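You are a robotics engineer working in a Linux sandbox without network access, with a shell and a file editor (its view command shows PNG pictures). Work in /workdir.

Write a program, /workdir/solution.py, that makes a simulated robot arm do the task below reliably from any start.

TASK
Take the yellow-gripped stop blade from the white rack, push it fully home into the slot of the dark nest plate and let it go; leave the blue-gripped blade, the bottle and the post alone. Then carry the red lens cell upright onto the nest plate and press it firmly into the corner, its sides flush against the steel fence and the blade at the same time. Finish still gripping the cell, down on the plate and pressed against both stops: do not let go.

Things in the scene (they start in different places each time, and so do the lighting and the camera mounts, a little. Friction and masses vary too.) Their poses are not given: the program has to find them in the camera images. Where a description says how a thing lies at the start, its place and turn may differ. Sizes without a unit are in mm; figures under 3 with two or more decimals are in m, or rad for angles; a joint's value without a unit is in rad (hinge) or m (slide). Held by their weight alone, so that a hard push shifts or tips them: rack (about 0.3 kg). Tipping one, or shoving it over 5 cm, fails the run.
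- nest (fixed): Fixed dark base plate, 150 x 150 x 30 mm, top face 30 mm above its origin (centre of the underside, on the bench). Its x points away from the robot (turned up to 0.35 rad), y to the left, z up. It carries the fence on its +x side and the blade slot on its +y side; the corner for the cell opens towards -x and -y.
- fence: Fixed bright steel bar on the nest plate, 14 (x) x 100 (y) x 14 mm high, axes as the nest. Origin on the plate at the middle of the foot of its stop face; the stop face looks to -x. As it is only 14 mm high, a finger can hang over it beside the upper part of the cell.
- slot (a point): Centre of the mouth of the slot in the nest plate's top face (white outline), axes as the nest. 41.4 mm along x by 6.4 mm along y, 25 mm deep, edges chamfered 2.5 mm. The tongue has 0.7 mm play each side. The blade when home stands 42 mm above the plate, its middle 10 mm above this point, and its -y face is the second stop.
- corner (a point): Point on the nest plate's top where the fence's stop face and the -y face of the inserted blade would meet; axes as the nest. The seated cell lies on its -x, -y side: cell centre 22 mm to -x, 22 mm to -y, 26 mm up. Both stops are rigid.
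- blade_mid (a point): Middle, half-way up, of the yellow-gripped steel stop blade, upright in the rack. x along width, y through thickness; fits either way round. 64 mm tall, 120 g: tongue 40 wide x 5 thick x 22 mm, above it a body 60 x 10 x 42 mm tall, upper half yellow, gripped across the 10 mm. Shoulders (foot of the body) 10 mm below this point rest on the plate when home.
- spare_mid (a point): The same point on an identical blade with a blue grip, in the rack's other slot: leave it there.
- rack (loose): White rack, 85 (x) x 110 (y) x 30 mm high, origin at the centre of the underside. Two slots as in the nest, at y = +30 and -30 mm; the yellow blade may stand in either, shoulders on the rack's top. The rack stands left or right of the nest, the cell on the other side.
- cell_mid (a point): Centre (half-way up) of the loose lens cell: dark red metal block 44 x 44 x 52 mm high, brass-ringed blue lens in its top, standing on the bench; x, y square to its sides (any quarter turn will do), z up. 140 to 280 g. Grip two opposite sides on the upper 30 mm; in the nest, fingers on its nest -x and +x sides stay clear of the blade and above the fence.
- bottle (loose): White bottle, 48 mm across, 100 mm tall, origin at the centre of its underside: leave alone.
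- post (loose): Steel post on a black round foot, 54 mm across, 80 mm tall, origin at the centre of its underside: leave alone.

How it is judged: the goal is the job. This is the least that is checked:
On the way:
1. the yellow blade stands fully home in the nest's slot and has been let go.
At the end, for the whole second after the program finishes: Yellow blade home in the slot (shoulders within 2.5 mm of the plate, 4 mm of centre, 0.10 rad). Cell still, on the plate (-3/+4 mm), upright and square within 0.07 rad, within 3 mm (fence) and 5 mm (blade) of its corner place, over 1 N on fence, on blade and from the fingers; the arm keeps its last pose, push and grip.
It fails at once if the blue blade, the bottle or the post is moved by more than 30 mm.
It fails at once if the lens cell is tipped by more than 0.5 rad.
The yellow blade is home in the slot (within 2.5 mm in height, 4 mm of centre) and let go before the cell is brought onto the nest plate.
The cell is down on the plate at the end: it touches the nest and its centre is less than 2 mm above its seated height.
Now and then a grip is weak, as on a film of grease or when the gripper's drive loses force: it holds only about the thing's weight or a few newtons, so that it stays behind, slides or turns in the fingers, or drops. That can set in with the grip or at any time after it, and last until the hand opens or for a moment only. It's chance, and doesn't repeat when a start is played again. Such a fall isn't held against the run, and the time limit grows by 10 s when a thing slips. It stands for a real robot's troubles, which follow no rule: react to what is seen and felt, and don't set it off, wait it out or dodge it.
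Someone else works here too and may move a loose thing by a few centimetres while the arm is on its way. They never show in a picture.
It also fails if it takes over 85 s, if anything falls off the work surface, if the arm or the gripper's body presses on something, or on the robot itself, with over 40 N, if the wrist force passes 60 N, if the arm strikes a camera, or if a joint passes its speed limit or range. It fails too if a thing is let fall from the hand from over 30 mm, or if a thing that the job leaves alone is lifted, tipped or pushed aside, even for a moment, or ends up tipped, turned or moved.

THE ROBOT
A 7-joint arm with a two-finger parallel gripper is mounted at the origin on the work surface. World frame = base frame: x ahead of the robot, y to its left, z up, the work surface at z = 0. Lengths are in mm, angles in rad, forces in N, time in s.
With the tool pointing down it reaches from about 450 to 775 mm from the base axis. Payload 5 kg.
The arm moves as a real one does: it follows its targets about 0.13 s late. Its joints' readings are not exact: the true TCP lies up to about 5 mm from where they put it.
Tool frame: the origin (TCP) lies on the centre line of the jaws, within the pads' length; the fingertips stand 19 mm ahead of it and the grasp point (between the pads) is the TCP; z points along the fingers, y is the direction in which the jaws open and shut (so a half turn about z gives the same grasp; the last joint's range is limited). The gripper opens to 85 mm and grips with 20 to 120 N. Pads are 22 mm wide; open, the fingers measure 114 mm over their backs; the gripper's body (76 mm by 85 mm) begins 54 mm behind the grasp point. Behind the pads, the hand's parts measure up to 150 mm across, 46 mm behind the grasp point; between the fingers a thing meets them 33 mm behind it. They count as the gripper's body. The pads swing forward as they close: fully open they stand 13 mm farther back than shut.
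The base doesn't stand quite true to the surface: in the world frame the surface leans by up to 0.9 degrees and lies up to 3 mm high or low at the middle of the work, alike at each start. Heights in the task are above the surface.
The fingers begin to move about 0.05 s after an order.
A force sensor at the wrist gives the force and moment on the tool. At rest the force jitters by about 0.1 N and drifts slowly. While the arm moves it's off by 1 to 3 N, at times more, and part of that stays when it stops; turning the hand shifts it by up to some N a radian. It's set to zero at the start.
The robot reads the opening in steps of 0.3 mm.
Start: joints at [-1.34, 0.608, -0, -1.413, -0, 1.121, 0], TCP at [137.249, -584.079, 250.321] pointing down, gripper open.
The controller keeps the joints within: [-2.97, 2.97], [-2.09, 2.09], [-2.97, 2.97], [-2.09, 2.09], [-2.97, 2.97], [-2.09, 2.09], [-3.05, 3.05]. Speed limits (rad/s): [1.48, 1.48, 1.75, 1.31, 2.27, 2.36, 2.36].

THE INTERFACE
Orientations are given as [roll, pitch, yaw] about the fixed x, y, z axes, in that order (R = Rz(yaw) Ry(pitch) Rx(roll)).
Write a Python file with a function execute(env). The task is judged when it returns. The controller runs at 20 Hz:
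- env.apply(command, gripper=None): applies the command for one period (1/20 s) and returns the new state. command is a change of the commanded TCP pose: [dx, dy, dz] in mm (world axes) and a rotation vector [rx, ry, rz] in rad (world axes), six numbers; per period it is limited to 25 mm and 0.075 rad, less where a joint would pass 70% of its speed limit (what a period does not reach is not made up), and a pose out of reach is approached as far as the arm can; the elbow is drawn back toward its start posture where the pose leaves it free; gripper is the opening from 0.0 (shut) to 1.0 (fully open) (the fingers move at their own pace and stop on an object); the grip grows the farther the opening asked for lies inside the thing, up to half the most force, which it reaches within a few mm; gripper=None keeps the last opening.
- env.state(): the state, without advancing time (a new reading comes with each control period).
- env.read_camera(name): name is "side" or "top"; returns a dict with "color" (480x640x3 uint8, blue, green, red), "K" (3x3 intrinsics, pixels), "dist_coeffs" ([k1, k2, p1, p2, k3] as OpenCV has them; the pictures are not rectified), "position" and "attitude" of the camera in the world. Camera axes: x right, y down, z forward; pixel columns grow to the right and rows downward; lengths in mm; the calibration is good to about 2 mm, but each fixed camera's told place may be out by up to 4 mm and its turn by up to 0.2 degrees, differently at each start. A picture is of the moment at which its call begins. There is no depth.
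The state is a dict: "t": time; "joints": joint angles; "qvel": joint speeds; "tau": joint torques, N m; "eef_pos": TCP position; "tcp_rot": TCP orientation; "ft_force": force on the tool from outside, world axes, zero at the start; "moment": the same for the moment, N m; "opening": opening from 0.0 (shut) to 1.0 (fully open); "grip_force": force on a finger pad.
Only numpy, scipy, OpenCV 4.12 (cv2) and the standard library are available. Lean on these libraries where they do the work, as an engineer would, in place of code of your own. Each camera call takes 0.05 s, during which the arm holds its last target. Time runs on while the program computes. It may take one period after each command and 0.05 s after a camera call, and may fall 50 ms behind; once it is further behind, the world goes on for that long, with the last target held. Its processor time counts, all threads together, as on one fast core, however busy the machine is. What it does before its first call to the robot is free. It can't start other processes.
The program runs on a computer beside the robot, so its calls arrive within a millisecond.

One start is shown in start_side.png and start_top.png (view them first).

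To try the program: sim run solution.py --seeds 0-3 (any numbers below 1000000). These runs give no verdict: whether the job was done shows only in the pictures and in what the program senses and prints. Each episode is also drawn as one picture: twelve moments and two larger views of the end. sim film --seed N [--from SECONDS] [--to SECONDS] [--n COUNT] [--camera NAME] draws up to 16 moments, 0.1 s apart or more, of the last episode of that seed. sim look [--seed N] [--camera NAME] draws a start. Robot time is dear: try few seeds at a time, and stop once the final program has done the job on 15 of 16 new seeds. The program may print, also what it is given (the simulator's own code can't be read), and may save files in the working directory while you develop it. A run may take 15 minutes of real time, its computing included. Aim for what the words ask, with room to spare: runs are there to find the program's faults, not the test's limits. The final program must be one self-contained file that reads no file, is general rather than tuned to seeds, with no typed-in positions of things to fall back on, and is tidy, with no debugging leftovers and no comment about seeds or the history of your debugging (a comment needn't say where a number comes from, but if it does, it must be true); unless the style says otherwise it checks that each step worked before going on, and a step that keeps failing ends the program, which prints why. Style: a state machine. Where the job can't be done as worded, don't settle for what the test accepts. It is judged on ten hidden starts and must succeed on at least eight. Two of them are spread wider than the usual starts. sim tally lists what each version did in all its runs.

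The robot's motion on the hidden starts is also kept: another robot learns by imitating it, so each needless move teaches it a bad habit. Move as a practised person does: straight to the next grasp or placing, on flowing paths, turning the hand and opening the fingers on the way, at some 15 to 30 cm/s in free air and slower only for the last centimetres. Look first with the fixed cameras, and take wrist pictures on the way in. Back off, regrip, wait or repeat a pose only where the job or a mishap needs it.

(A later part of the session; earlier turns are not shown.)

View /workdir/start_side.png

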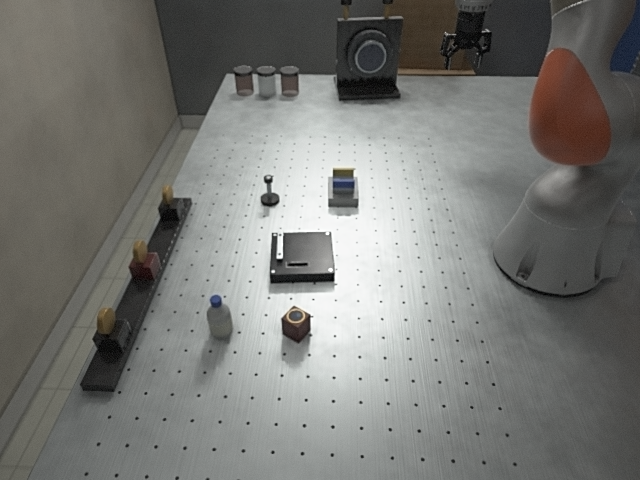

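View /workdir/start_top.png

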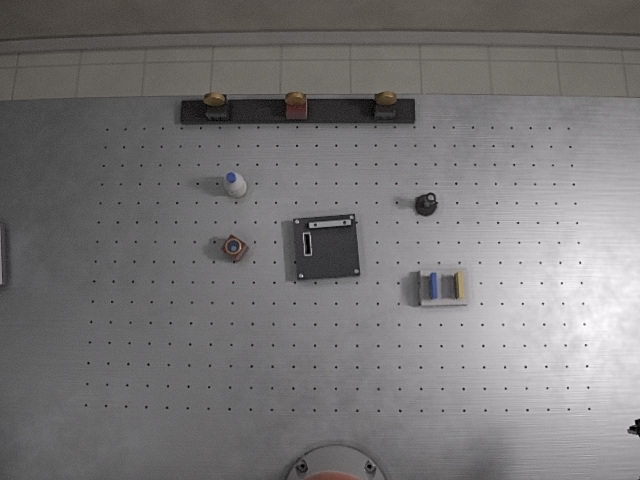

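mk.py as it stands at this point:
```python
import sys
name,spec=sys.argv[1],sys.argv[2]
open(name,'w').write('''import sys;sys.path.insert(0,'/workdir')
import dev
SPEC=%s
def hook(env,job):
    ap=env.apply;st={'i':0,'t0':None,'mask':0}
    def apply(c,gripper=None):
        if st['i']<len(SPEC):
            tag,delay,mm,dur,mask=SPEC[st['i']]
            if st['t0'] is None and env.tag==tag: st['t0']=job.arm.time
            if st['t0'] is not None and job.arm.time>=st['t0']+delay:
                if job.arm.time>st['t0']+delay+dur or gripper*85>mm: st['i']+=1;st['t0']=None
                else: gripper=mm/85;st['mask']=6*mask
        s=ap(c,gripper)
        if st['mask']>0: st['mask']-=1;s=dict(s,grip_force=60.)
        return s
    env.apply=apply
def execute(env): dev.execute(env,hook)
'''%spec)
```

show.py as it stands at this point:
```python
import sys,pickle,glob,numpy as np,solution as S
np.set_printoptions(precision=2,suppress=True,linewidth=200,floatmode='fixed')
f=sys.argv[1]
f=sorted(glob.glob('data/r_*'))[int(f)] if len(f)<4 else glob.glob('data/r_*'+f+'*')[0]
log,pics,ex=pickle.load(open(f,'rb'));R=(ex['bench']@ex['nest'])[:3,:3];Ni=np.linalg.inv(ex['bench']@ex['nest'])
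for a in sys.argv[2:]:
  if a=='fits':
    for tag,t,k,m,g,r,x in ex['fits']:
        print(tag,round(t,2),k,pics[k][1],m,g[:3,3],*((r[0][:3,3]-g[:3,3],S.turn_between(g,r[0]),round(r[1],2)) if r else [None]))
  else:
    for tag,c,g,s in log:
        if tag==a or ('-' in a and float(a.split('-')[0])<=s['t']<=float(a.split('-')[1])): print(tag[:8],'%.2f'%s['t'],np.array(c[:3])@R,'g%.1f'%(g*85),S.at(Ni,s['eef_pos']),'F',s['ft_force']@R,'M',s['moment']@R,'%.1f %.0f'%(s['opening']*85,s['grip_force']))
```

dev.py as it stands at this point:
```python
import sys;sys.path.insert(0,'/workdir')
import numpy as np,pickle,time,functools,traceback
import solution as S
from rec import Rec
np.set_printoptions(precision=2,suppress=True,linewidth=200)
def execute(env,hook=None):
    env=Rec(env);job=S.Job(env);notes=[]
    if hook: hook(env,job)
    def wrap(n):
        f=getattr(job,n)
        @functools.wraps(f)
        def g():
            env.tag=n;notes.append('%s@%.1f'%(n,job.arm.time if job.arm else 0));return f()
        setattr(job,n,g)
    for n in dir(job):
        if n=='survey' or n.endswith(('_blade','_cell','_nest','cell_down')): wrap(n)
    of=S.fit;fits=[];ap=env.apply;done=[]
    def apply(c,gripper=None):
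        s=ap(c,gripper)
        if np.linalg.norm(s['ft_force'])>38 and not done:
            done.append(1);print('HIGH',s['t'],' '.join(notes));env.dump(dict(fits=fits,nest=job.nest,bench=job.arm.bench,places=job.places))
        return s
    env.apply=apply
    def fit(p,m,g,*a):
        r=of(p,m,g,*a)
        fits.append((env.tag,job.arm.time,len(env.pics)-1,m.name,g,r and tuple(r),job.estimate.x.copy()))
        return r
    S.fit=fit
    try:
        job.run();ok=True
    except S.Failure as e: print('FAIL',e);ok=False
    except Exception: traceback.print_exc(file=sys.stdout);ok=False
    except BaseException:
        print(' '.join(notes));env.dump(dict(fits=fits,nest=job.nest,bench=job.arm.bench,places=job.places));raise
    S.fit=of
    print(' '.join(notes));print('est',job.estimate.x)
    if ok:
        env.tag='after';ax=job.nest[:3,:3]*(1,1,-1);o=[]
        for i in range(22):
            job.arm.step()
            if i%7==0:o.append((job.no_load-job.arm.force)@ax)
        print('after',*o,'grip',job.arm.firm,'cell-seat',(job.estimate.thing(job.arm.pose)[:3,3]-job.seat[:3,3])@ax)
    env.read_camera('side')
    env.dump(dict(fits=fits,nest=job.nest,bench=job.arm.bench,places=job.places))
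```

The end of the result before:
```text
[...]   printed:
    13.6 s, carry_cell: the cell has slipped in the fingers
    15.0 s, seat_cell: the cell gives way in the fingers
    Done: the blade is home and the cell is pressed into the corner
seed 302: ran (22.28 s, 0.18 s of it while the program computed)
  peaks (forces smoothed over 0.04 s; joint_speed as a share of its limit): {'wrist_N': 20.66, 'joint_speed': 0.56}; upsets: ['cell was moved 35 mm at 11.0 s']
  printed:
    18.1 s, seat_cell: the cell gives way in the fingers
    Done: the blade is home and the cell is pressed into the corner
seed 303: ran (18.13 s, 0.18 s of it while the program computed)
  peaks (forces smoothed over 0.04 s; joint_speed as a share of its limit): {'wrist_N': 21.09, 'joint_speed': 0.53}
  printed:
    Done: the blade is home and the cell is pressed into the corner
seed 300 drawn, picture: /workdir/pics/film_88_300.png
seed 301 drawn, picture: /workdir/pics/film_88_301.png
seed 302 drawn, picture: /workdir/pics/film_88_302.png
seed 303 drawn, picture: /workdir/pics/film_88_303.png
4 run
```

```bash
cd /workdir && sim run dev.py --seeds 301,302
```

View /workdir/pics/film_88_301.png

```text
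seed 301: ran (9.58 s, 0.18 s of it while the program computed)
  peaks (forces smoothed over 0.04 s; joint_speed as a share of its limit): {'wrist_N': 27.36, 'joint_speed': 0.44}; upsets: ['cell was moved 23 mm at 5.1 s']
  printed:
    Traceback (most recent call last):
      File "/workdir/dev.py", line 30, in execute
        job.run();ok=True
        ~~~~~~~^^
      File "/workdir/solution.py", line 868, in run
        state = state()
      File "/workdir/dev.py", line 13, in g
        env.tag=n;notes.append('%s@%.1f'%(n,job.arm.time if job.arm else 0));return f()
                                                                                    ~^^
      File "/workdir/solution.py", line 1401, in reach_cell
        if self.can_take_cell(upright(cell[:3, 3], yaw), grasp):
           ~~~~~~~~~~~~~~~~~~^^^^^^^^^^^^^^^^^^^^^^^^^^^^^^^^^^
    TypeError: Job.can_take_cell() takes 0 positional arguments but 2 were given
    survey@0.0 reach_blade@0.1 grip_blade@3.1 carry_blade@4.0 insert_blade@5.8 reach_cell@8.2
    est [-0.02  0.2  -0.23 -2.51 -2.44 -0.04  0.18 -0.   26.43]
    REC /workdir/data/r_1799224440046540216.pkl
seed 302: ran (11.02 s, 0.17 s of it while the program computed)
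  peaks (forces smoothed over 0.04 s; joint_speed as a share of its limit): {'wrist_N': 10.49, 'joint_speed': 0.4}
  printed:
    Traceback (most recent call last):
      File "/workdir/dev.py", line 30, in execute
        job.run();ok=True
        ~~~~~~~^^
      File "/workdir/solution.py", line 868, in run
        state = state()
      File "/workdir/dev.py", line 13, in g
        env.tag=n;notes.append('%s@%.1f'%(n,job.arm.time if job.arm else 0));return f()
                                                                                    ~^^
      File "/workdir/solution.py", line 1401, in reach_cell
        if self.can_take_cell(upright(cell[:3, 3], yaw), grasp):
           ~~~~~~~~~~~~~~~~~~^^^^^^^^^^^^^^^^^^^^^^^^^^^^^^^^^^
    TypeError: Job.can_take_cell() takes 0 positional arguments but 2 were given
    survey@0.0 reach_blade@0.1 grip_blade@4.8 carry_blade@5.7 insert_blade@7.2 reach_cell@9.6
    est [ 0.04 -0.   -0.03 -2.51 -2.47 -0.04  0.01  0.   26.03]
    REC /workdir/data/r_1799224440003127119.pkl
seed 301 drawn, picture: /workdir/pics/film_90_301.png
seed 302 drawn, picture: /workdir/pics/film_90_302.png
2 run
```

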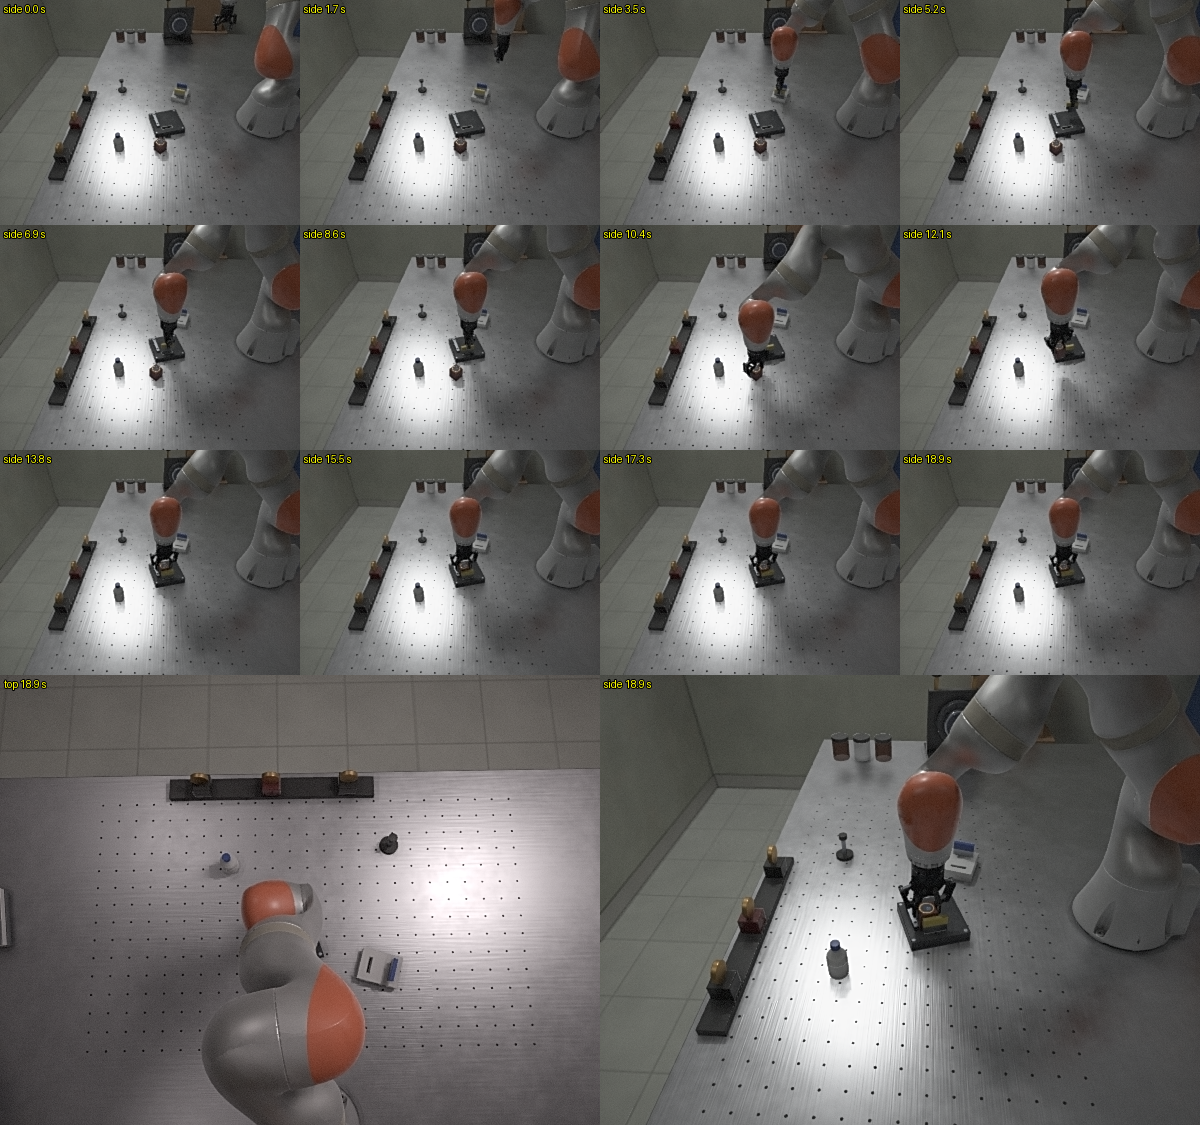

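```bash
cd /workdir && sed -i "s/if n=='survey' or n.endswith/if n=='survey' or not n.startswith('can') and n.endswith/" dev.py && sim run dev.py --seeds 301,302
```

```text
seed 301: ran (17.78 s, 0.18 s of it while the program computed)
  peaks (forces smoothed over 0.04 s; joint_speed as a share of its limit): {'wrist_N': 27.36, 'joint_speed': 0.47}; upsets: ['cell was moved 23 mm at 5.1 s']
  printed:
    survey@0.0 reach_blade@0.1 grip_blade@3.1 carry_blade@4.0 insert_blade@5.8 reach_cell@8.2 grip_cell@10.4 carry_cell@11.3 seat_cell@13.5
    est [-0.06  0.18 -0.24 -2.62 -2.45 -0.07 -0.05  0.   15.21]
    after [12.31 13.07  7.82] [11.98 13.22  7.76] [12.33 13.24  8.04] [12.13 13.06  8.01] grip True cell-seat [0.21 2.07 0.35]
    REC /workdir/data/r_1799224467159141460.pkl
seed 302: ran (20.77 s, 0.22 s of it while the program computed)
  peaks (forces smoothed over 0.04 s; joint_speed as a share of its limit): {'wrist_N': 20.15, 'joint_speed': 0.56}; upsets: ['cell was moved 35 mm at 11.0 s']
  printed:
    survey@0.0 reach_blade@0.1 grip_blade@4.8 carry_blade@5.7 insert_blade@7.2 reach_cell@9.6 grip_cell@12.9 carry_cell@13.8 seat_cell@16.5
    est [-0.04  0.01 -0.04 -2.62 -2.49 -0.07  0.05 -0.   15.2 ]
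    after [12.52 12.97  7.8 ] [12.26 12.92  7.73] [12.26 12.7   7.17] [12.11 12.71  7.15] grip True cell-seat [ 0.31  0.84 -0.3 ]
    REC /workdir/data/r_1799224470234566787.pkl
seed 301 drawn, picture: /workdir/pics/film_92_301.png
seed 302 drawn, picture: /workdir/pics/film_92_302.png
2 run
```

```bash
cd /workdir && python3 mk.py inj7.py "[('carry_cell',1.95,43.6,9,0)]" && sim run inj7.py --seeds 301 && python3 show.py -1 fits | tail -8 | cut -c1-140
```

```text
seed 301: ran (37.78 s, 0.18 s of it while the program computed)
  peaks (forces smoothed over 0.04 s; joint_speed as a share of its limit): {'wrist_N': 22.12, 'joint_speed': 0.48}; upsets: ['cell was moved 23 mm at 20.8 s']
  printed:
    4.4 s, carry_blade: the grip on the blade is weak
    31.3 s, carry_cell: the cell has slipped in the fingers
    33.1 s, seat_cell: the cell gives way in the fingers
    survey@0.0 reach_blade@0.1 grip_blade@3.1 carry_blade@4.0 return_blade@4.4 find_blade@14.9 reach_blade@16.9 grip_blade@18.9 carry_blade@19.6 insert_blade@21.5 reach_cell@25.8 grip_cell@28.1 carry_cell@28.9 reach_cell@31.3 grip_cell@31.6 seat_cell@32.4 regrip_cell@33.1 reach_cell@33.2 grip_cell@33.4 seat_cell@34.0
    est [-0.64  0.43  0.47 -2.84 -2.72  0.63 -0.01  0.   15.19]
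    after [12.34 13.44  7.42] [12.54 13.24  7.83] [12.47 13.35  7.89] [12.27 13.31  7.79] grip True cell-seat [-0.48  0.49 -0.22]
    REC /workdir/data/r_1799224527457254206.pkl
seed 301 drawn, picture: /workdir/pics/film_93_301.png
1 run
reach_cell 27.08 29 side cell [536.62 226.68  26.00] [0.08 0.13 0.00] [0.00 0.00 0.00] 0.94
reach_cell 27.43 30 side cell [536.62 226.68  26.00] [ 0.41 -0.21  0.00] [0.00 0.00 0.00] 0.94
carry_cell 29.18 31 side cell [536.18 226.51  33.43] [ 2.65 -0.79  0.70] [0.00 0.00 0.00] 0.9
carry_cell 29.48 32 side cell [536.06 224.63  88.46] [ 2.45 -0.39  0.40] [0.00 0.00 0.00] 0.93
carry_cell 29.73 33 side cell [528.93 190.85 121.72] [ 1.46 -0.06  0.07] [0.00 0.00 0.00] 0.95
carry_cell 30.03 34 side cell [512.13 113.92 124.42] [ 1.48 -0.20  0.20] [0.00 0.00 0.00] 0.95
carry_cell 30.33 35 side cell [501.55  66.68  96.20] [ 0.99 -0.77  0.84] [0.00 0.00 0.00] 0.95
carry_cell 31.28 36 side cell [503.97  70.20  56.00] [1.16 1.61 0.00] [0.00 0.00 0.00] 0.95
```

```bash
cd /workdir && python3 show.py -1 30.6-33.3 | cut -c1-150; python3 show.py -1 fits | sed -n 12,40p | cut -c1-140; python3 show.py -1 3.9-15 | cut -c1-150 | awk 'NR<22||NR%4==0'
```

```text
carry_ce 30.63 [ 0.36  0.36 -0.36] g0.0 [15.55 10.20 80.63] F [-0.04 -0.23 -3.44] M [0.01 0.02 0.00] 42.9 61
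carry_ce 30.68 [ 0.92  0.93 -0.93] g0.0 [15.71 10.30 79.72] F [-0.31 -0.25 -2.68] M [ 0.01  0.03 -0.00] 42.9 61
carry_ce 30.73 [ 1.26  1.28 -1.27] g0.0 [16.14 10.67 78.96] F [-0.53 -0.52 -2.67] M [-0.01  0.02 -0.01] 42.9 61
carry_ce 30.78 [ 1.38  1.39 -1.38] g0.0 [16.94 11.42 78.06] F [-0.14 -0.57 -2.25] M [ 0.00  0.03 -0.00] 42.9 61
carry_ce 30.83 [ 1.26  1.28 -1.27] g0.0 [18.00 12.51 76.94] F [ 0.36  0.39 -1.51] M [ 0.00 -0.01  0.01] 42.9 61
carry_ce 30.88 [ 0.92  0.93 -0.93] g0.0 [19.17 13.70 75.73] F [ 0.34 -0.11 -2.31] M [ 0.01 -0.01  0.02] 42.9 61
carry_ce 30.93 [ 0.36  0.36 -0.36] g43.6 [20.27 14.83 74.57] F [ 0.60  0.22 -2.66] M [ 0.04 -0.02  0.01] 42.9 61
carry_ce 30.98 [0.00 0.00 0.00] g43.6 [21.11 15.65 73.69] F [ 0.52  0.11 -2.81] M [ 0.04 -0.03 -0.01] 43.8 13
carry_ce 31.03 [0.00 0.00 0.00] g43.6 [21.62 16.23 73.16] F [ 0.56  0.10 -2.55] M [ 0.03 -0.02 -0.01] 43.8 12
carry_ce 31.08 [0.00 0.00 0.00] g43.6 [21.88 16.49 72.89] F [ 0.21 -0.19 -2.44] M [ 0.02 -0.01 -0.01] 43.8 12
carry_ce 31.13 [0.00 0.00 0.00] g43.6 [22.00 16.61 72.78] F [ 0.51 -0.39 -2.56] M [ 0.01 -0.01  0.00] 43.8 12
carry_ce 31.18 [0.00 0.00 0.00] g58.0 [22.07 16.67 72.73] F [ 0.32 -0.13 -2.40] M [ 0.01 -0.01 -0.00] 43.8 12
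carry_ce 31.23 [0.00 0.00 0.00] g58.0 [22.14 16.68 72.74] F [ 0.29 -0.13  0.31] M [ 0.02 -0.02 -0.00] 49.4 0
carry_ce 31.28 [0.00 0.00 0.00] g58.0 [22.17 16.68 72.75] F [ 0.43 -0.23  0.19] M [ 0.01 -0.00  0.00] 56.5 0
reach_ce 31.38 [-0.39 -0.38 -0.71] g58.0 [22.18 16.67 72.73] F [ 0.41 -0.05  0.53] M [ 0.01 -0.01 -0.00] 57.9 0
reach_ce 31.43 [-0.72 -0.71 -1.32] g58.0 [22.09 16.56 72.52] F [ 0.44 -0.06  0.51] M [ 0.02 -0.01  0.00] 57.9 0
reach_ce 31.48 [-0.39 -0.38 -0.71] g58.0 [21.77 16.23 71.90] F [ 0.07 -0.19  0.54] M [ 0.01 -0.03 -0.01] 57.9 0
reach_ce 31.53 [0.00 0.00 0.00] g58.0 [21.33 15.81 71.12] F [-0.03 -0.06 -0.12] M [0.00 0.01 0.01] 57.9 0
reach_ce 31.58 [0.00 0.00 0.00] g58.0 [20.98 15.50 70.55] F [ 0.05  0.10 -0.46] M [0.00 0.00 0.00] 57.9 0
reach_ce 31.63 [0.00 0.00 0.00] g58.0 [20.81 15.34 70.25] F [ 0.10 -0.10 -0.06] M [ 0.01 -0.01 -0.01] 57.9 0
grip_cel 31.68 [0.00 0.00 0.00] g56.8 [20.75 15.27 70.11] F [ 0.10 -0.07  0.17] M [ 0.01 -0.00 -0.01] 57.9 0
grip_cel 31.73 [0.00 0.00 0.00] g55.7 [20.71 15.24 70.05] F [ 0.06 -0.17 -0.16] M [0.01 0.00 0.01] 56.8 0
grip_cel 31.78 [0.00 0.00 0.00] g54.7 [20.70 15.22 70.02] F [ 0.07 -0.12  0.18] M [ 0.01 -0.00 -0.00] 55.9 0
grip_cel 31.83 [0.00 0.00 0.00] g53.5 [20.71 15.22 70.01] F [ 0.04 -0.14  0.13] M [ 0.00 -0.00 -0.01] 54.7 0
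grip_cel 31.88 [0.00 0.00 0.00] g52.3 [20.70 15.22 70.00] F [ 0.24 -0.09  0.01] M [ 0.01 -0.00 -0.00] 53.5 0
grip_cel 31.93 [0.00 0.00 0.00] g51.1 [20.70 15.21 70.00] F [ 0.04 -0.10  0.08] M [ 0.02 -0.00 -0.01] 52.3 0
grip_cel 31.98 [0.00 0.00 0.00] g49.9 [20.70 15.22 69.99] F [ 0.23 -0.15 -0.10] M [ 0.01 -0.01 -0.00] 51.1 0
grip_cel 32.03 [0.00 0.00 0.00] g48.7 [20.70 15.21 69.99] F [-0.09 -0.20 -0.07] M [0.01 0.00 0.00] 50.0 0
grip_cel 32.08 [0.00 0.00 0.00] g47.5 [20.70 15.21 70.00] F [ 0.07 -0.09 -0.01] M [0.00 0.00 0.01] 48.8 0
grip_cel 32.13 [0.00 0.00 0.00] g46.3 [20.70 15.21 70.00] F [ 0.11 -0.06  0.14] M [ 0.01 -0.00 -0.00] 47.6 0
grip_cel 32.18 [0.00 0.00 0.00] g45.1 [20.74 15.20 70.01] F [0.49 0.02 0.50] M [ 0.01 -0.14 -0.01] 46.4 0
grip_cel 32.23 [ 1.02 -0.00 -0.00] g46.4 [20.76 15.21 70.02] F [-0.28 -0.23  0.26] M [0.01 0.01 0.00] 45.2 0
grip_cel 32.28 [ 0.44 -0.00 -0.00] g46.4 [20.99 15.22 70.00] F [-0.18 -0.15 -0.10] M [0.01 0.01 0.01] 46.4 0
grip_cel 32.33 [0.00 0.00 0.00] g43.5 [21.48 15.20 70.00] F [ 0.22  0.14 -0.03] M [ 0.01 -0.01 -0.01] 46.4 0
grip_cel 32.38 [0.00 0.00 0.00] g0.0 [21.82 15.22 70.01] F [-2.86  0.30  7.71] M [0.01 0.34 0.00] 43.8 8
grip_cel 32.43 [0.00 0.00 0.00] g0.0 [22.09 15.18 70.22] F [-0.89 -0.07  8.99] M [0.01 0.18 0.01] 43.2 60
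seat_cel 32.48 [0.35 0.35 0.06] g0.0 [22.17 15.18 70.22] F [-2.88 -0.36 12.03] M [-0.02  0.43  0.00] 43.2 60
seat_cel 32.53 [0.35 0.35 0.06] g0.0 [22.32 15.25 70.23] F [-2.12 -1.11  9.78] M [-0.20  0.34 -0.00] 43.2 60
seat_cel 32.58 [0.35 0.35 0.05] g0.0 [22.57 15.42 70.25] F [-1.39 -1.26  7.75] M [-0.25  0.19 -0.00] 43.2 60
seat_cel 32.63 [0.35 0.35 0.03] g0.0 [22.87 15.71 70.26] F [-1.25 -1.06  5.91] M [-0.22  0.13 -0.01] 43.2 60
seat_cel 32.68 [0.35 0.35 0.01] g0.0 [23.17 16.04 70.27] F [-1.19 -1.04  4.51] M [-0.20  0.12 -0.02] 43.2 60
seat_cel 32.73 [0.35 0.35 0.00] g0.0 [23.50 16.39 70.29] F [-1.08 -1.36  4.00] M [-0.17  0.11 -0.03] 42.9 60
seat_cel 32.78 [ 0.35  0.35 -0.00] g0.0 [23.83 16.75 70.29] F [-1.10 -0.90  3.68] M [-0.17  0.12 -0.04] 42.9 60
seat_cel 32.83 [ 0.35  0.35 -0.00] g0.0 [24.17 17.10 70.29] F [-0.71 -0.98  3.88] M [-0.15  0.10 -0.01] 42.9 60
seat_cel 32.88 [ 0.35  0.35 -0.00] g0.0 [24.52 17.45 70.30] F [-0.64 -1.09  4.15] M [-0.15  0.10 -0.02] 42.9 60
seat_cel 32.93 [0.35 0.35 0.00] g0.0 [24.87 17.80 70.30] F [-0.73 -1.35  4.02] M [-0.18  0.12 -0.02] 42.9 60
seat_cel 32.98 [ 0.35  0.35 -0.00] g0.0 [25.22 18.14 70.29] F [ 0.16 -1.22  2.08] M [-0.17 -0.02 -0.01] 42.9 61
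seat_cel 33.03 [ 0.35  0.35 -0.02] g0.0 [25.57 18.50 70.29] F [-0.89 -1.14  3.80] M [-0.16  0.10 -0.03] 42.9 61
seat_cel 33.08 [ 0.35  0.35 -0.00] g0.0 [25.89 18.88 70.25] F [-0.28 -0.40  0.55] M [-0.09  0.01 -0.02] 43.5 20
regrip_c 33.13 [0.00 0.00 0.00] g58.0 [26.08 19.22 70.19] F [-3.00 -1.37  0.98] M [-0.23  0.66  0.03] 43.5 15
regrip_c 33.18 [0.00 0.00 0.00] g58.0 [26.40 19.51 70.19] F [ 0.36  0.14 -0.13] M [ 0.02 -0.01 -0.01] 49.4 0
regrip_c 33.23 [0.00 0.00 0.00] g58.0 [26.59 19.65 70.19] F [ 0.25 -0.43 -0.05] M [ 0.01  0.01 -0.02] 56.5 0
reach_ce 33.28 [-0.40 -0.71 -0.17] g58.0 [26.65 19.70 70.19] F [ 0.28 -0.25 -0.22] M [ 0.03  0.00 -0.01] 57.9 0
reach_blade 2.53 6 side blade [ 416.45 -162.74   40.00] [-0.11  0.06  0.00] [0.00 0.00 0.00] 0.99
return_blade 4.58 7 side blade [ 416.51 -162.58   67.34] [ 0.41 -0.77  1.01] [-0.02 -0.08 -0.00] 0.93
return_blade 7.43 8 side blade [ 417.08 -164.77   57.96] [ 2.28 -1.10  1.20] [0.00 0.00 0.00] 0.93
return_blade 14.73 9 side blade [ 420.23 -166.88   47.49] [-1.18 -1.38  2.04] [0.09 0.32 0.00] 0.98
return_blade 14.93 10 side blade [ 416.45 -162.74   40.00] [ 9.45 -2.69  9.05] [0.00 0.00 0.00] 0.91
find_blade 16.93 12 side blade [ 426.88 -170.86   72.00] [-1.13  1.71  0.00] [0.00 0.00 0.00] 0.96
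find_blade 16.93 12 side blade [ 425.75 -169.15   72.00] [-0.13  0.27  1.83] [0.09 0.35 0.00] 0.98
find_blade 16.93 12 side blade [ 425.61 -168.88   73.83] [-0.43  0.08  0.00] [ 0.00 -0.00 -0.05] 0.97
find_blade 16.93 12 side blade [ 425.18 -168.80   73.83] [-0.01  0.02  0.14] [0.01 0.02 0.00] 0.98
reach_blade 17.28 13 top blade [ 417.37 -166.49   53.53] [-1.24 -0.64  0.00] [ 0.00 -0.00  0.01] 0.99
reach_blade 17.63 14 top blade [ 417.37 -166.49   53.53] [-1.28 -0.68  0.00] [-0.00 -0.00  0.01] 0.99
reach_blade 17.98 15 side blade [ 417.37 -166.49   53.53] [0.98 0.68 0.00] [0.00 0.00 0.00] 0.98
reach_blade 18.33 16 side blade [ 417.37 -166.49   53.53] [0.88 0.95 0.00] [0.00 0.00 0.00] 0.98
carry_blade 19.88 17 side blade [ 417.25 -166.45   61.04] [-0.01  0.97 -1.36] [0.00 0.00 0.00] 0.96
carry_blade 20.23 18 side blade [ 421.81 -149.42   87.66] [ 1.31  1.58 -2.42] [0.00 0.00 0.00] 0.96
carry_blade 20.53 19 side blade [440.62 -81.25  91.42] [ 0.83 -0.22  0.20] [0.00 0.00 0.00] 0.98
carry_blade 20.88 20 side blade [465.44   8.44  99.59] [ 1.10  0.07 -0.17] [0.00 0.00 0.00] 0.99
carry_blade 21.18 21 side blade [482.95  79.60 100.16] [ 0.65  0.31 -0.38] [0.00 0.00 0.00] 0.99
insert_blade 21.58 22 side blade [486.87  98.39  83.31] [ 1.94  0.39 -0.51] [ 0.01 -0.03 -0.00] 0.99
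insert_blade 23.23 23 side blade [486.95  98.45  57.44] [ 0.49 -0.30  0.28] [0.00 0.00 0.00] 0.99
insert_blade 25.63 24 side blade [487.00  98.46  39.25] [ 1.21 -0.16  0.10] [ 0.01 -0.03  0.00] 0.99
insert_blade 25.83 25 side blade [486.97  98.46  40.00] [-0.04 -0.01  0.48] [0.00 0.00 0.00] 0.99
reach_cell 26.13 26 side cell [517.56 214.30  26.00] [19.06 12.38  0.00] [0.00 0.00 0.00] 0.94
reach_cell 26.13 26 side cell [536.37 223.05  26.00] [0.24 3.72 0.00] [0.00 0.00 0.00] 0.94
reach_cell 26.13 26 side cell [535.96 244.83  26.00] [ 3.08 14.21  0.00] [0.00 0.00 0.00] 0.71
reach_cell 26.43 27 side cell [536.62 226.68  26.00] [0.05 0.13 0.00] [0.00 0.00 0.00] 0.94
reach_cell 26.78 28 side cell [536.62 226.68  26.00] [0.01 0.03 0.00] [0.00 0.00 0.00] 0.94
reach_cell 27.08 29 side cell [536.62 226.68  26.00] [0.08 0.13 0.00] [0.00 0.00 0.00] 0.94
reach_cell 27.43 30 side cell [536.62 226.68  26.00] [ 0.41 -0.21  0.00] [0.00 0.00 0.00] 0.94
grip_bla 3.93 [0.00 0.00 0.00] g0.0 [-130.26 -183.78   66.02] F [-0.21  0.18  2.29] M [ 0.07  0.05 -0.00] 9.8 11
grip_bla 3.98 [0.00 0.00 0.00] g0.0 [-130.26 -183.80   66.11] F [-1.08  1.07  7.91] M [0.26 0.28 0.00] 8.9 59
carry_bl 4.03 [ 0.00 -0.00  1.31] g0.0 [-130.29 -183.79   66.14] F [-0.80  0.64  4.36] M [ 0.17  0.18 -0.00] 8.9 58
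carry_bl 4.08 [-0.00  0.00  2.24] g0.0 [-130.33 -183.77   66.47] F [-0.01 -0.38 -1.79] M [ 0.00 -0.01 -0.02] 8.9 58
carry_bl 4.13 [-0.00 -0.00  4.33] g0.0 [-130.35 -183.73   67.57] F [ 0.01 -0.53 -2.30] M [-0.00 -0.00 -0.02] 8.9 58
carry_bl 4.18 [ 0.00 -0.00  5.45] g0.0 [-130.37 -183.69   69.85] F [ 0.55  0.01 -1.97] M [ 0.02 -0.01 -0.00] 8.9 58
carry_bl 4.23 [-0.00  0.00  8.25] g0.0 [-130.39 -183.69   73.52] F [ 0.30 -0.52 -2.41] M [-0.00 -0.01 -0.00] 9.5 19
carry_bl 4.28 [-0.00 -0.00  3.30] g0.0 [-130.39 -183.71   78.76] F [ 0.02 -0.24 -1.22] M [-0.01  0.01 -0.02] 9.8 15
carry_bl 4.33 [0.03 0.05 2.00] g0.0 [-130.27 -183.79   84.06] F [ 0.41 -0.26 -0.33] M [-0.00 -0.00 -0.02] 9.8 15
carry_bl 4.38 [0.05 0.08 0.87] g0.0 [-130.19 -183.84   88.13] F [ 0.35 -0.18  0.37] M [ 0.01 -0.00 -0.03] 9.8 14
return_b 4.43 [0.00 0.00 0.00] g0.0 [-130.13 -183.78   90.83] F [ 0.40 -0.07 -0.20] M [-0.01 -0.00 -0.01] 9.8 14
return_b 4.48 [0.00 0.00 0.00] g0.0 [-130.17 -183.79   92.35] F [ 0.58 -0.55 -0.43] M [ 0.00 -0.00 -0.02] 9.8 14
return_b 4.53 [0.00 0.00 0.00] g0.0 [-130.16 -183.72   93.10] F [ 0.66 -0.44 -0.70] M [ 0.00 -0.00 -0.03] 9.8 14
return_b 4.58 [0.00 0.00 0.00] g0.0 [-130.15 -183.65   93.45] F [ 0.57 -0.32 -0.98] M [ 0.01  0.01 -0.02] 9.8 14
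return_b 4.68 [ 0.21 -0.17 -0.73] g0.0 [-130.22 -183.64   93.65] F [-0.04 -0.25 -0.94] M [ 0.00  0.01 -0.01] 9.8 14
return_b 4.73 [ 0.46 -0.37 -1.60] g0.0 [-130.25 -183.66   93.44] F [-0.42  0.20 -0.79] M [ 0.03  0.03 -0.03] 9.8 14
return_b 4.78 [ 0.46 -0.37 -1.60] g0.0 [-130.18 -183.82   92.67] F [-0.58  0.15 -0.82] M [ 0.02  0.03 -0.01] 9.8 14
return_b 4.83 [ 0.21 -0.17 -0.73] g0.0 [-129.76 -184.14   91.59] F [ 0.39  0.29 -1.34] M [-0.03 -0.04 -0.00] 9.8 14
return_b 4.88 [0.00 0.00 0.00] g0.0 [-129.27 -184.46   90.48] F [ 1.30 -0.47 -1.18] M [-0.05 -0.12 -0.01] 9.8 14
return_b 4.93 [0.00 0.00 0.00] g0.0 [-128.92 -184.68   89.78] F [ 1.27 -0.75 -1.38] M [-0.07 -0.13 -0.01] 9.8 14
return_b 4.98 [0.00 0.00 0.00] g0.0 [-128.84 -184.70   89.36] F [ 0.27 -0.40 -1.10] M [-0.06 -0.12 -0.01] 9.8 14
return_b 5.13 [-0.01  0.00 -0.45] g0.0 [-128.85 -184.70   88.66] F [ 0.05 -0.46 -1.09] M [-0.06 -0.10 -0.02] 9.8 14
return_b 5.33 [-0.00  0.00 -0.45] g0.0 [-128.88 -184.70   86.99] F [ 0.53 -0.46 -1.08] M [-0.06 -0.11 -0.03] 9.8 14
return_b 5.53 [-0.00  0.00 -0.00] g0.0 [-128.82 -184.73   85.61] F [ 0.57 -0.42  0.53] M [-0.10 -0.17 -0.00] 9.8 14
return_b 5.73 [ 0.00  0.00 -0.25] g0.0 [-129.01 -184.72   85.55] F [ 0.60 -0.54  0.92] M [-0.09 -0.20 -0.01] 9.8 14
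return_b 5.93 [-0.18 -0.27 -0.00] g0.0 [-129.11 -184.73   85.28] F [ 1.03 -0.52  0.75] M [-0.08 -0.19 -0.02] 9.8 14
return_b 6.13 [ 0.00  0.00 -0.25] g0.0 [-129.34 -185.26   85.02] F [1.65 0.45 0.78] M [ 0.16 -0.33 -0.04] 9.8 15
return_b 6.33 [-0.17 -0.26 -0.00] g0.0 [-129.35 -185.30   84.74] F [2.11 0.75 0.67] M [ 0.17 -0.42 -0.03] 9.8 14
return_b 6.53 [-0.01  0.03 -0.25] g0.0 [-129.30 -185.98   84.64] F [ 0.90  0.63 -0.53] M [ 0.15 -0.23  0.00] 9.8 14
return_b 6.73 [ 0.01  0.02 -0.00] g0.0 [-129.06 -186.10   83.92] F [1.34 0.29 0.77] M [ 0.13 -0.34 -0.01] 9.8 15
return_b 6.93 [0.00 0.01 0.00] g0.0 [-129.03 -186.08   83.78] F [1.10 0.25 0.74] M [ 0.09 -0.31 -0.00] 9.8 15
return_b 7.13 [ 0.49 -0.27 -0.00] g0.0 [-129.32 -186.30   83.52] F [0.82 1.29 0.35] M [ 0.18 -0.27 -0.00] 9.8 14
return_b 7.33 [ 0.00  0.03 -0.45] g0.0 [-128.89 -186.84   82.98] F [1.61 0.53 0.91] M [ 0.13 -0.35 -0.02] 9.8 15
return_b 7.58 [ 0.00  0.00 -0.25] g0.0 [-128.86 -186.79   82.66] F [ 0.91  0.18 -0.08] M [ 0.05 -0.27 -0.01] 9.8 14
return_b 7.78 [ 0.13 -0.41  0.00] g0.0 [-128.99 -186.86   82.28] F [1.54 0.69 1.03] M [ 0.16 -0.35 -0.02] 9.8 14
return_b 7.98 [-0.00  0.02 -0.25] g0.0 [-128.36 -187.53   82.10] F [ 0.78 -0.01 -0.49] M [-0.07 -0.09  0.00] 9.8 14
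return_b 8.18 [0.00 0.00 0.00] g0.0 [-127.97 -187.63   81.27] F [ 1.11 -0.82  0.41] M [-0.18 -0.19  0.01] 9.8 15
return_b 8.38 [-0.25  0.02 -0.00] g0.0 [-127.94 -187.63   81.06] F [ 1.27 -0.74  0.73] M [-0.17 -0.22 -0.00] 9.8 15
return_b 8.58 [ 0.00  0.02 -0.25] g0.0 [-128.13 -188.09   80.90] F [ 1.33  0.53 -0.46] M [ 0.19 -0.25 -0.03] 9.8 15
return_b 8.78 [ 0.01  0.02 -0.00] g0.0 [-127.76 -188.45   80.31] F [1.38 0.46 0.77] M [ 0.11 -0.35 -0.02] 9.8 14
return_b 8.98 [0.01 0.01 0.14] g0.0 [-127.90 -188.42   80.14] F [1.80 0.29 1.08] M [ 0.09 -0.37 -0.01] 9.8 15
return_b 9.18 [ 0.12 -0.42  0.00] g0.0 [-128.11 -188.44   80.01] F [1.53 0.50 0.90] M [ 0.15 -0.35 -0.03] 9.8 14
return_b 9.38 [ 0.00  0.01 -0.25] g0.0 [-127.85 -189.18   79.74] F [1.32 0.25 0.23] M [ 0.17 -0.30 -0.04] 9.8 14
return_b 9.58 [0.00 0.00 0.00] g0.0 [-127.73 -189.27   79.21] F [1.42 0.02 0.40] M [ 0.10 -0.37 -0.02] 9.8 15
return_b 9.78 [-0.25  0.02 -0.00] g0.0 [-127.71 -189.29   78.91] F [1.50 0.08 0.96] M [ 0.12 -0.40 -0.03] 9.8 15
return_b 9.98 [ 0.00  0.01 -0.25] g0.0 [-127.94 -189.80   78.75] F [ 0.74  0.30 -0.34] M [ 0.17 -0.26 -0.03] 9.8 14
return_b 10.18 [-0.00 -0.00  0.61] g0.0 [-127.57 -190.22   77.93] F [1.37 0.06 0.52] M [ 0.07 -0.38 -0.02] 9.8 15
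return_b 10.38 [ 0.00  0.01 -0.00] g0.0 [-127.54 -190.23   77.72] F [1.41 0.36 0.75] M [ 0.07 -0.37 -0.00] 9.8 14
return_b 10.58 [ 0.48 -0.28 -0.00] g0.0 [-127.86 -190.44   77.47] F [1.00 0.80 0.30] M [ 0.15 -0.28 -0.02] 9.8 14
return_b 10.78 [ 0.01  0.02 -0.45] g0.0 [-127.43 -191.01   76.94] F [1.24 0.27 0.59] M [ 0.12 -0.36 -0.02] 9.8 14
return_b 10.98 [ 0.00  0.00 -0.25] g0.0 [-127.39 -191.02   76.60] F [1.56 0.01 0.19] M [ 0.08 -0.32 -0.03] 9.8 14
return_b 11.18 [ 0.12 -0.42  0.00] g0.0 [-127.55 -191.10   76.24] F [ 1.60 -0.14  0.99] M [ 0.13 -0.34 -0.05] 9.8 14
return_b 11.38 [-0.00  0.00 -0.45] g0.0 [-127.31 -191.88   75.90] F [ 1.11 -0.12  0.24] M [ 0.17 -0.30 -0.04] 9.8 14
return_b 11.58 [ 0.00  0.00 -0.05] g0.0 [-127.19 -191.99   75.29] F [1.35 0.07 1.12] M [ 0.13 -0.31 -0.03] 8.9 64
return_b 11.78 [ 0.14 -0.41 -0.03] g0.0 [-127.32 -192.09   75.12] F [1.77 0.65 3.64] M [ 0.29 -0.35 -0.03] 8.9 65
return_b 11.98 [ 0.01  0.92 -0.05] g0.0 [-126.48 -192.59   74.92] F [ 0.59 -1.05  0.52] M [-0.18 -0.05  0.02] 8.9 64
return_b 12.18 [-0.02 -0.04 -0.03] g0.0 [-125.70 -191.50   74.57] F [ 0.23 -2.08  3.61] M [-0.40  0.12  0.05] 8.9 65
return_b 12.38 [ 0.48 -0.31 -0.02] g0.0 [-125.92 -191.73   74.52] F [1.67 0.21 3.99] M [ 0.15 -0.23 -0.06] 8.9 65
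return_b 12.58 [-0.00 -0.00 -0.25] g0.0 [-124.68 -191.71   74.34] F [-0.15 -1.54  1.69] M [-0.34  0.15  0.02] 8.9 64
return_b 12.78 [-0.26 -0.01 -0.04] g0.0 [-124.80 -190.36   74.02] F [ 1.00 -0.96 -0.43] M [-0.22 -0.23  0.02] 8.9 64
return_b 12.98 [-0.00  0.00 -0.45] g0.0 [-125.07 -190.21   73.48] F [ 1.05 -0.62  1.41] M [-0.18 -0.28 -0.01] 8.9 64
return_b 13.18 [ 0.00  0.00 -0.25] g0.0 [-125.11 -190.20   73.16] F [ 0.82 -0.74  0.97] M [-0.16 -0.23 -0.02] 8.9 64
return_b 13.38 [-0.18 -0.27 -0.04] g0.0 [-125.17 -190.20   72.73] F [ 1.21 -0.62  3.05] M [-0.07 -0.26 -0.03] 8.9 65
return_b 13.58 [-0.03  0.08 -0.02] g0.0 [-125.21 -190.72   72.51] F [-0.06  1.53  4.26] M [ 0.47  0.09 -0.07] 8.9 65
return_b 13.78 [ 0.48 -0.24 -0.03] g0.0 [-125.37 -191.07   72.44] F [0.62 1.46 3.54] M [ 0.45 -0.15 -0.07] 8.9 65
return_b 13.98 [-0.68  0.72 -0.03] g0.0 [-124.22 -190.93   72.34] F [-0.67 -2.56  3.59] M [-0.37  0.24  0.02] 8.9 65
return_b 14.18 [-0.05 -0.94 -0.03] g0.0 [-125.80 -189.72   72.28] F [1.64 0.77 2.74] M [ 0.12 -0.45 -0.03] 8.9 65
return_b 14.38 [ 0.61  0.75 -0.01] g0.0 [-125.76 -191.59   72.13] F [-2.29  0.60  5.98] M [ 0.27  0.53 -0.05] 8.9 65
return_b 14.58 [-0.97 -0.08 -0.02] g0.0 [-124.62 -189.97   72.12] F [ 1.02 -2.21  4.06] M [-0.46 -0.23  0.05] 8.9 65
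return_b 14.83 [0.00 0.00 0.00] g24.0 [-127.12 -190.30   72.14] F [1.69 0.92 2.15] M [ 0.22 -0.39 -0.04] 8.9 65
```

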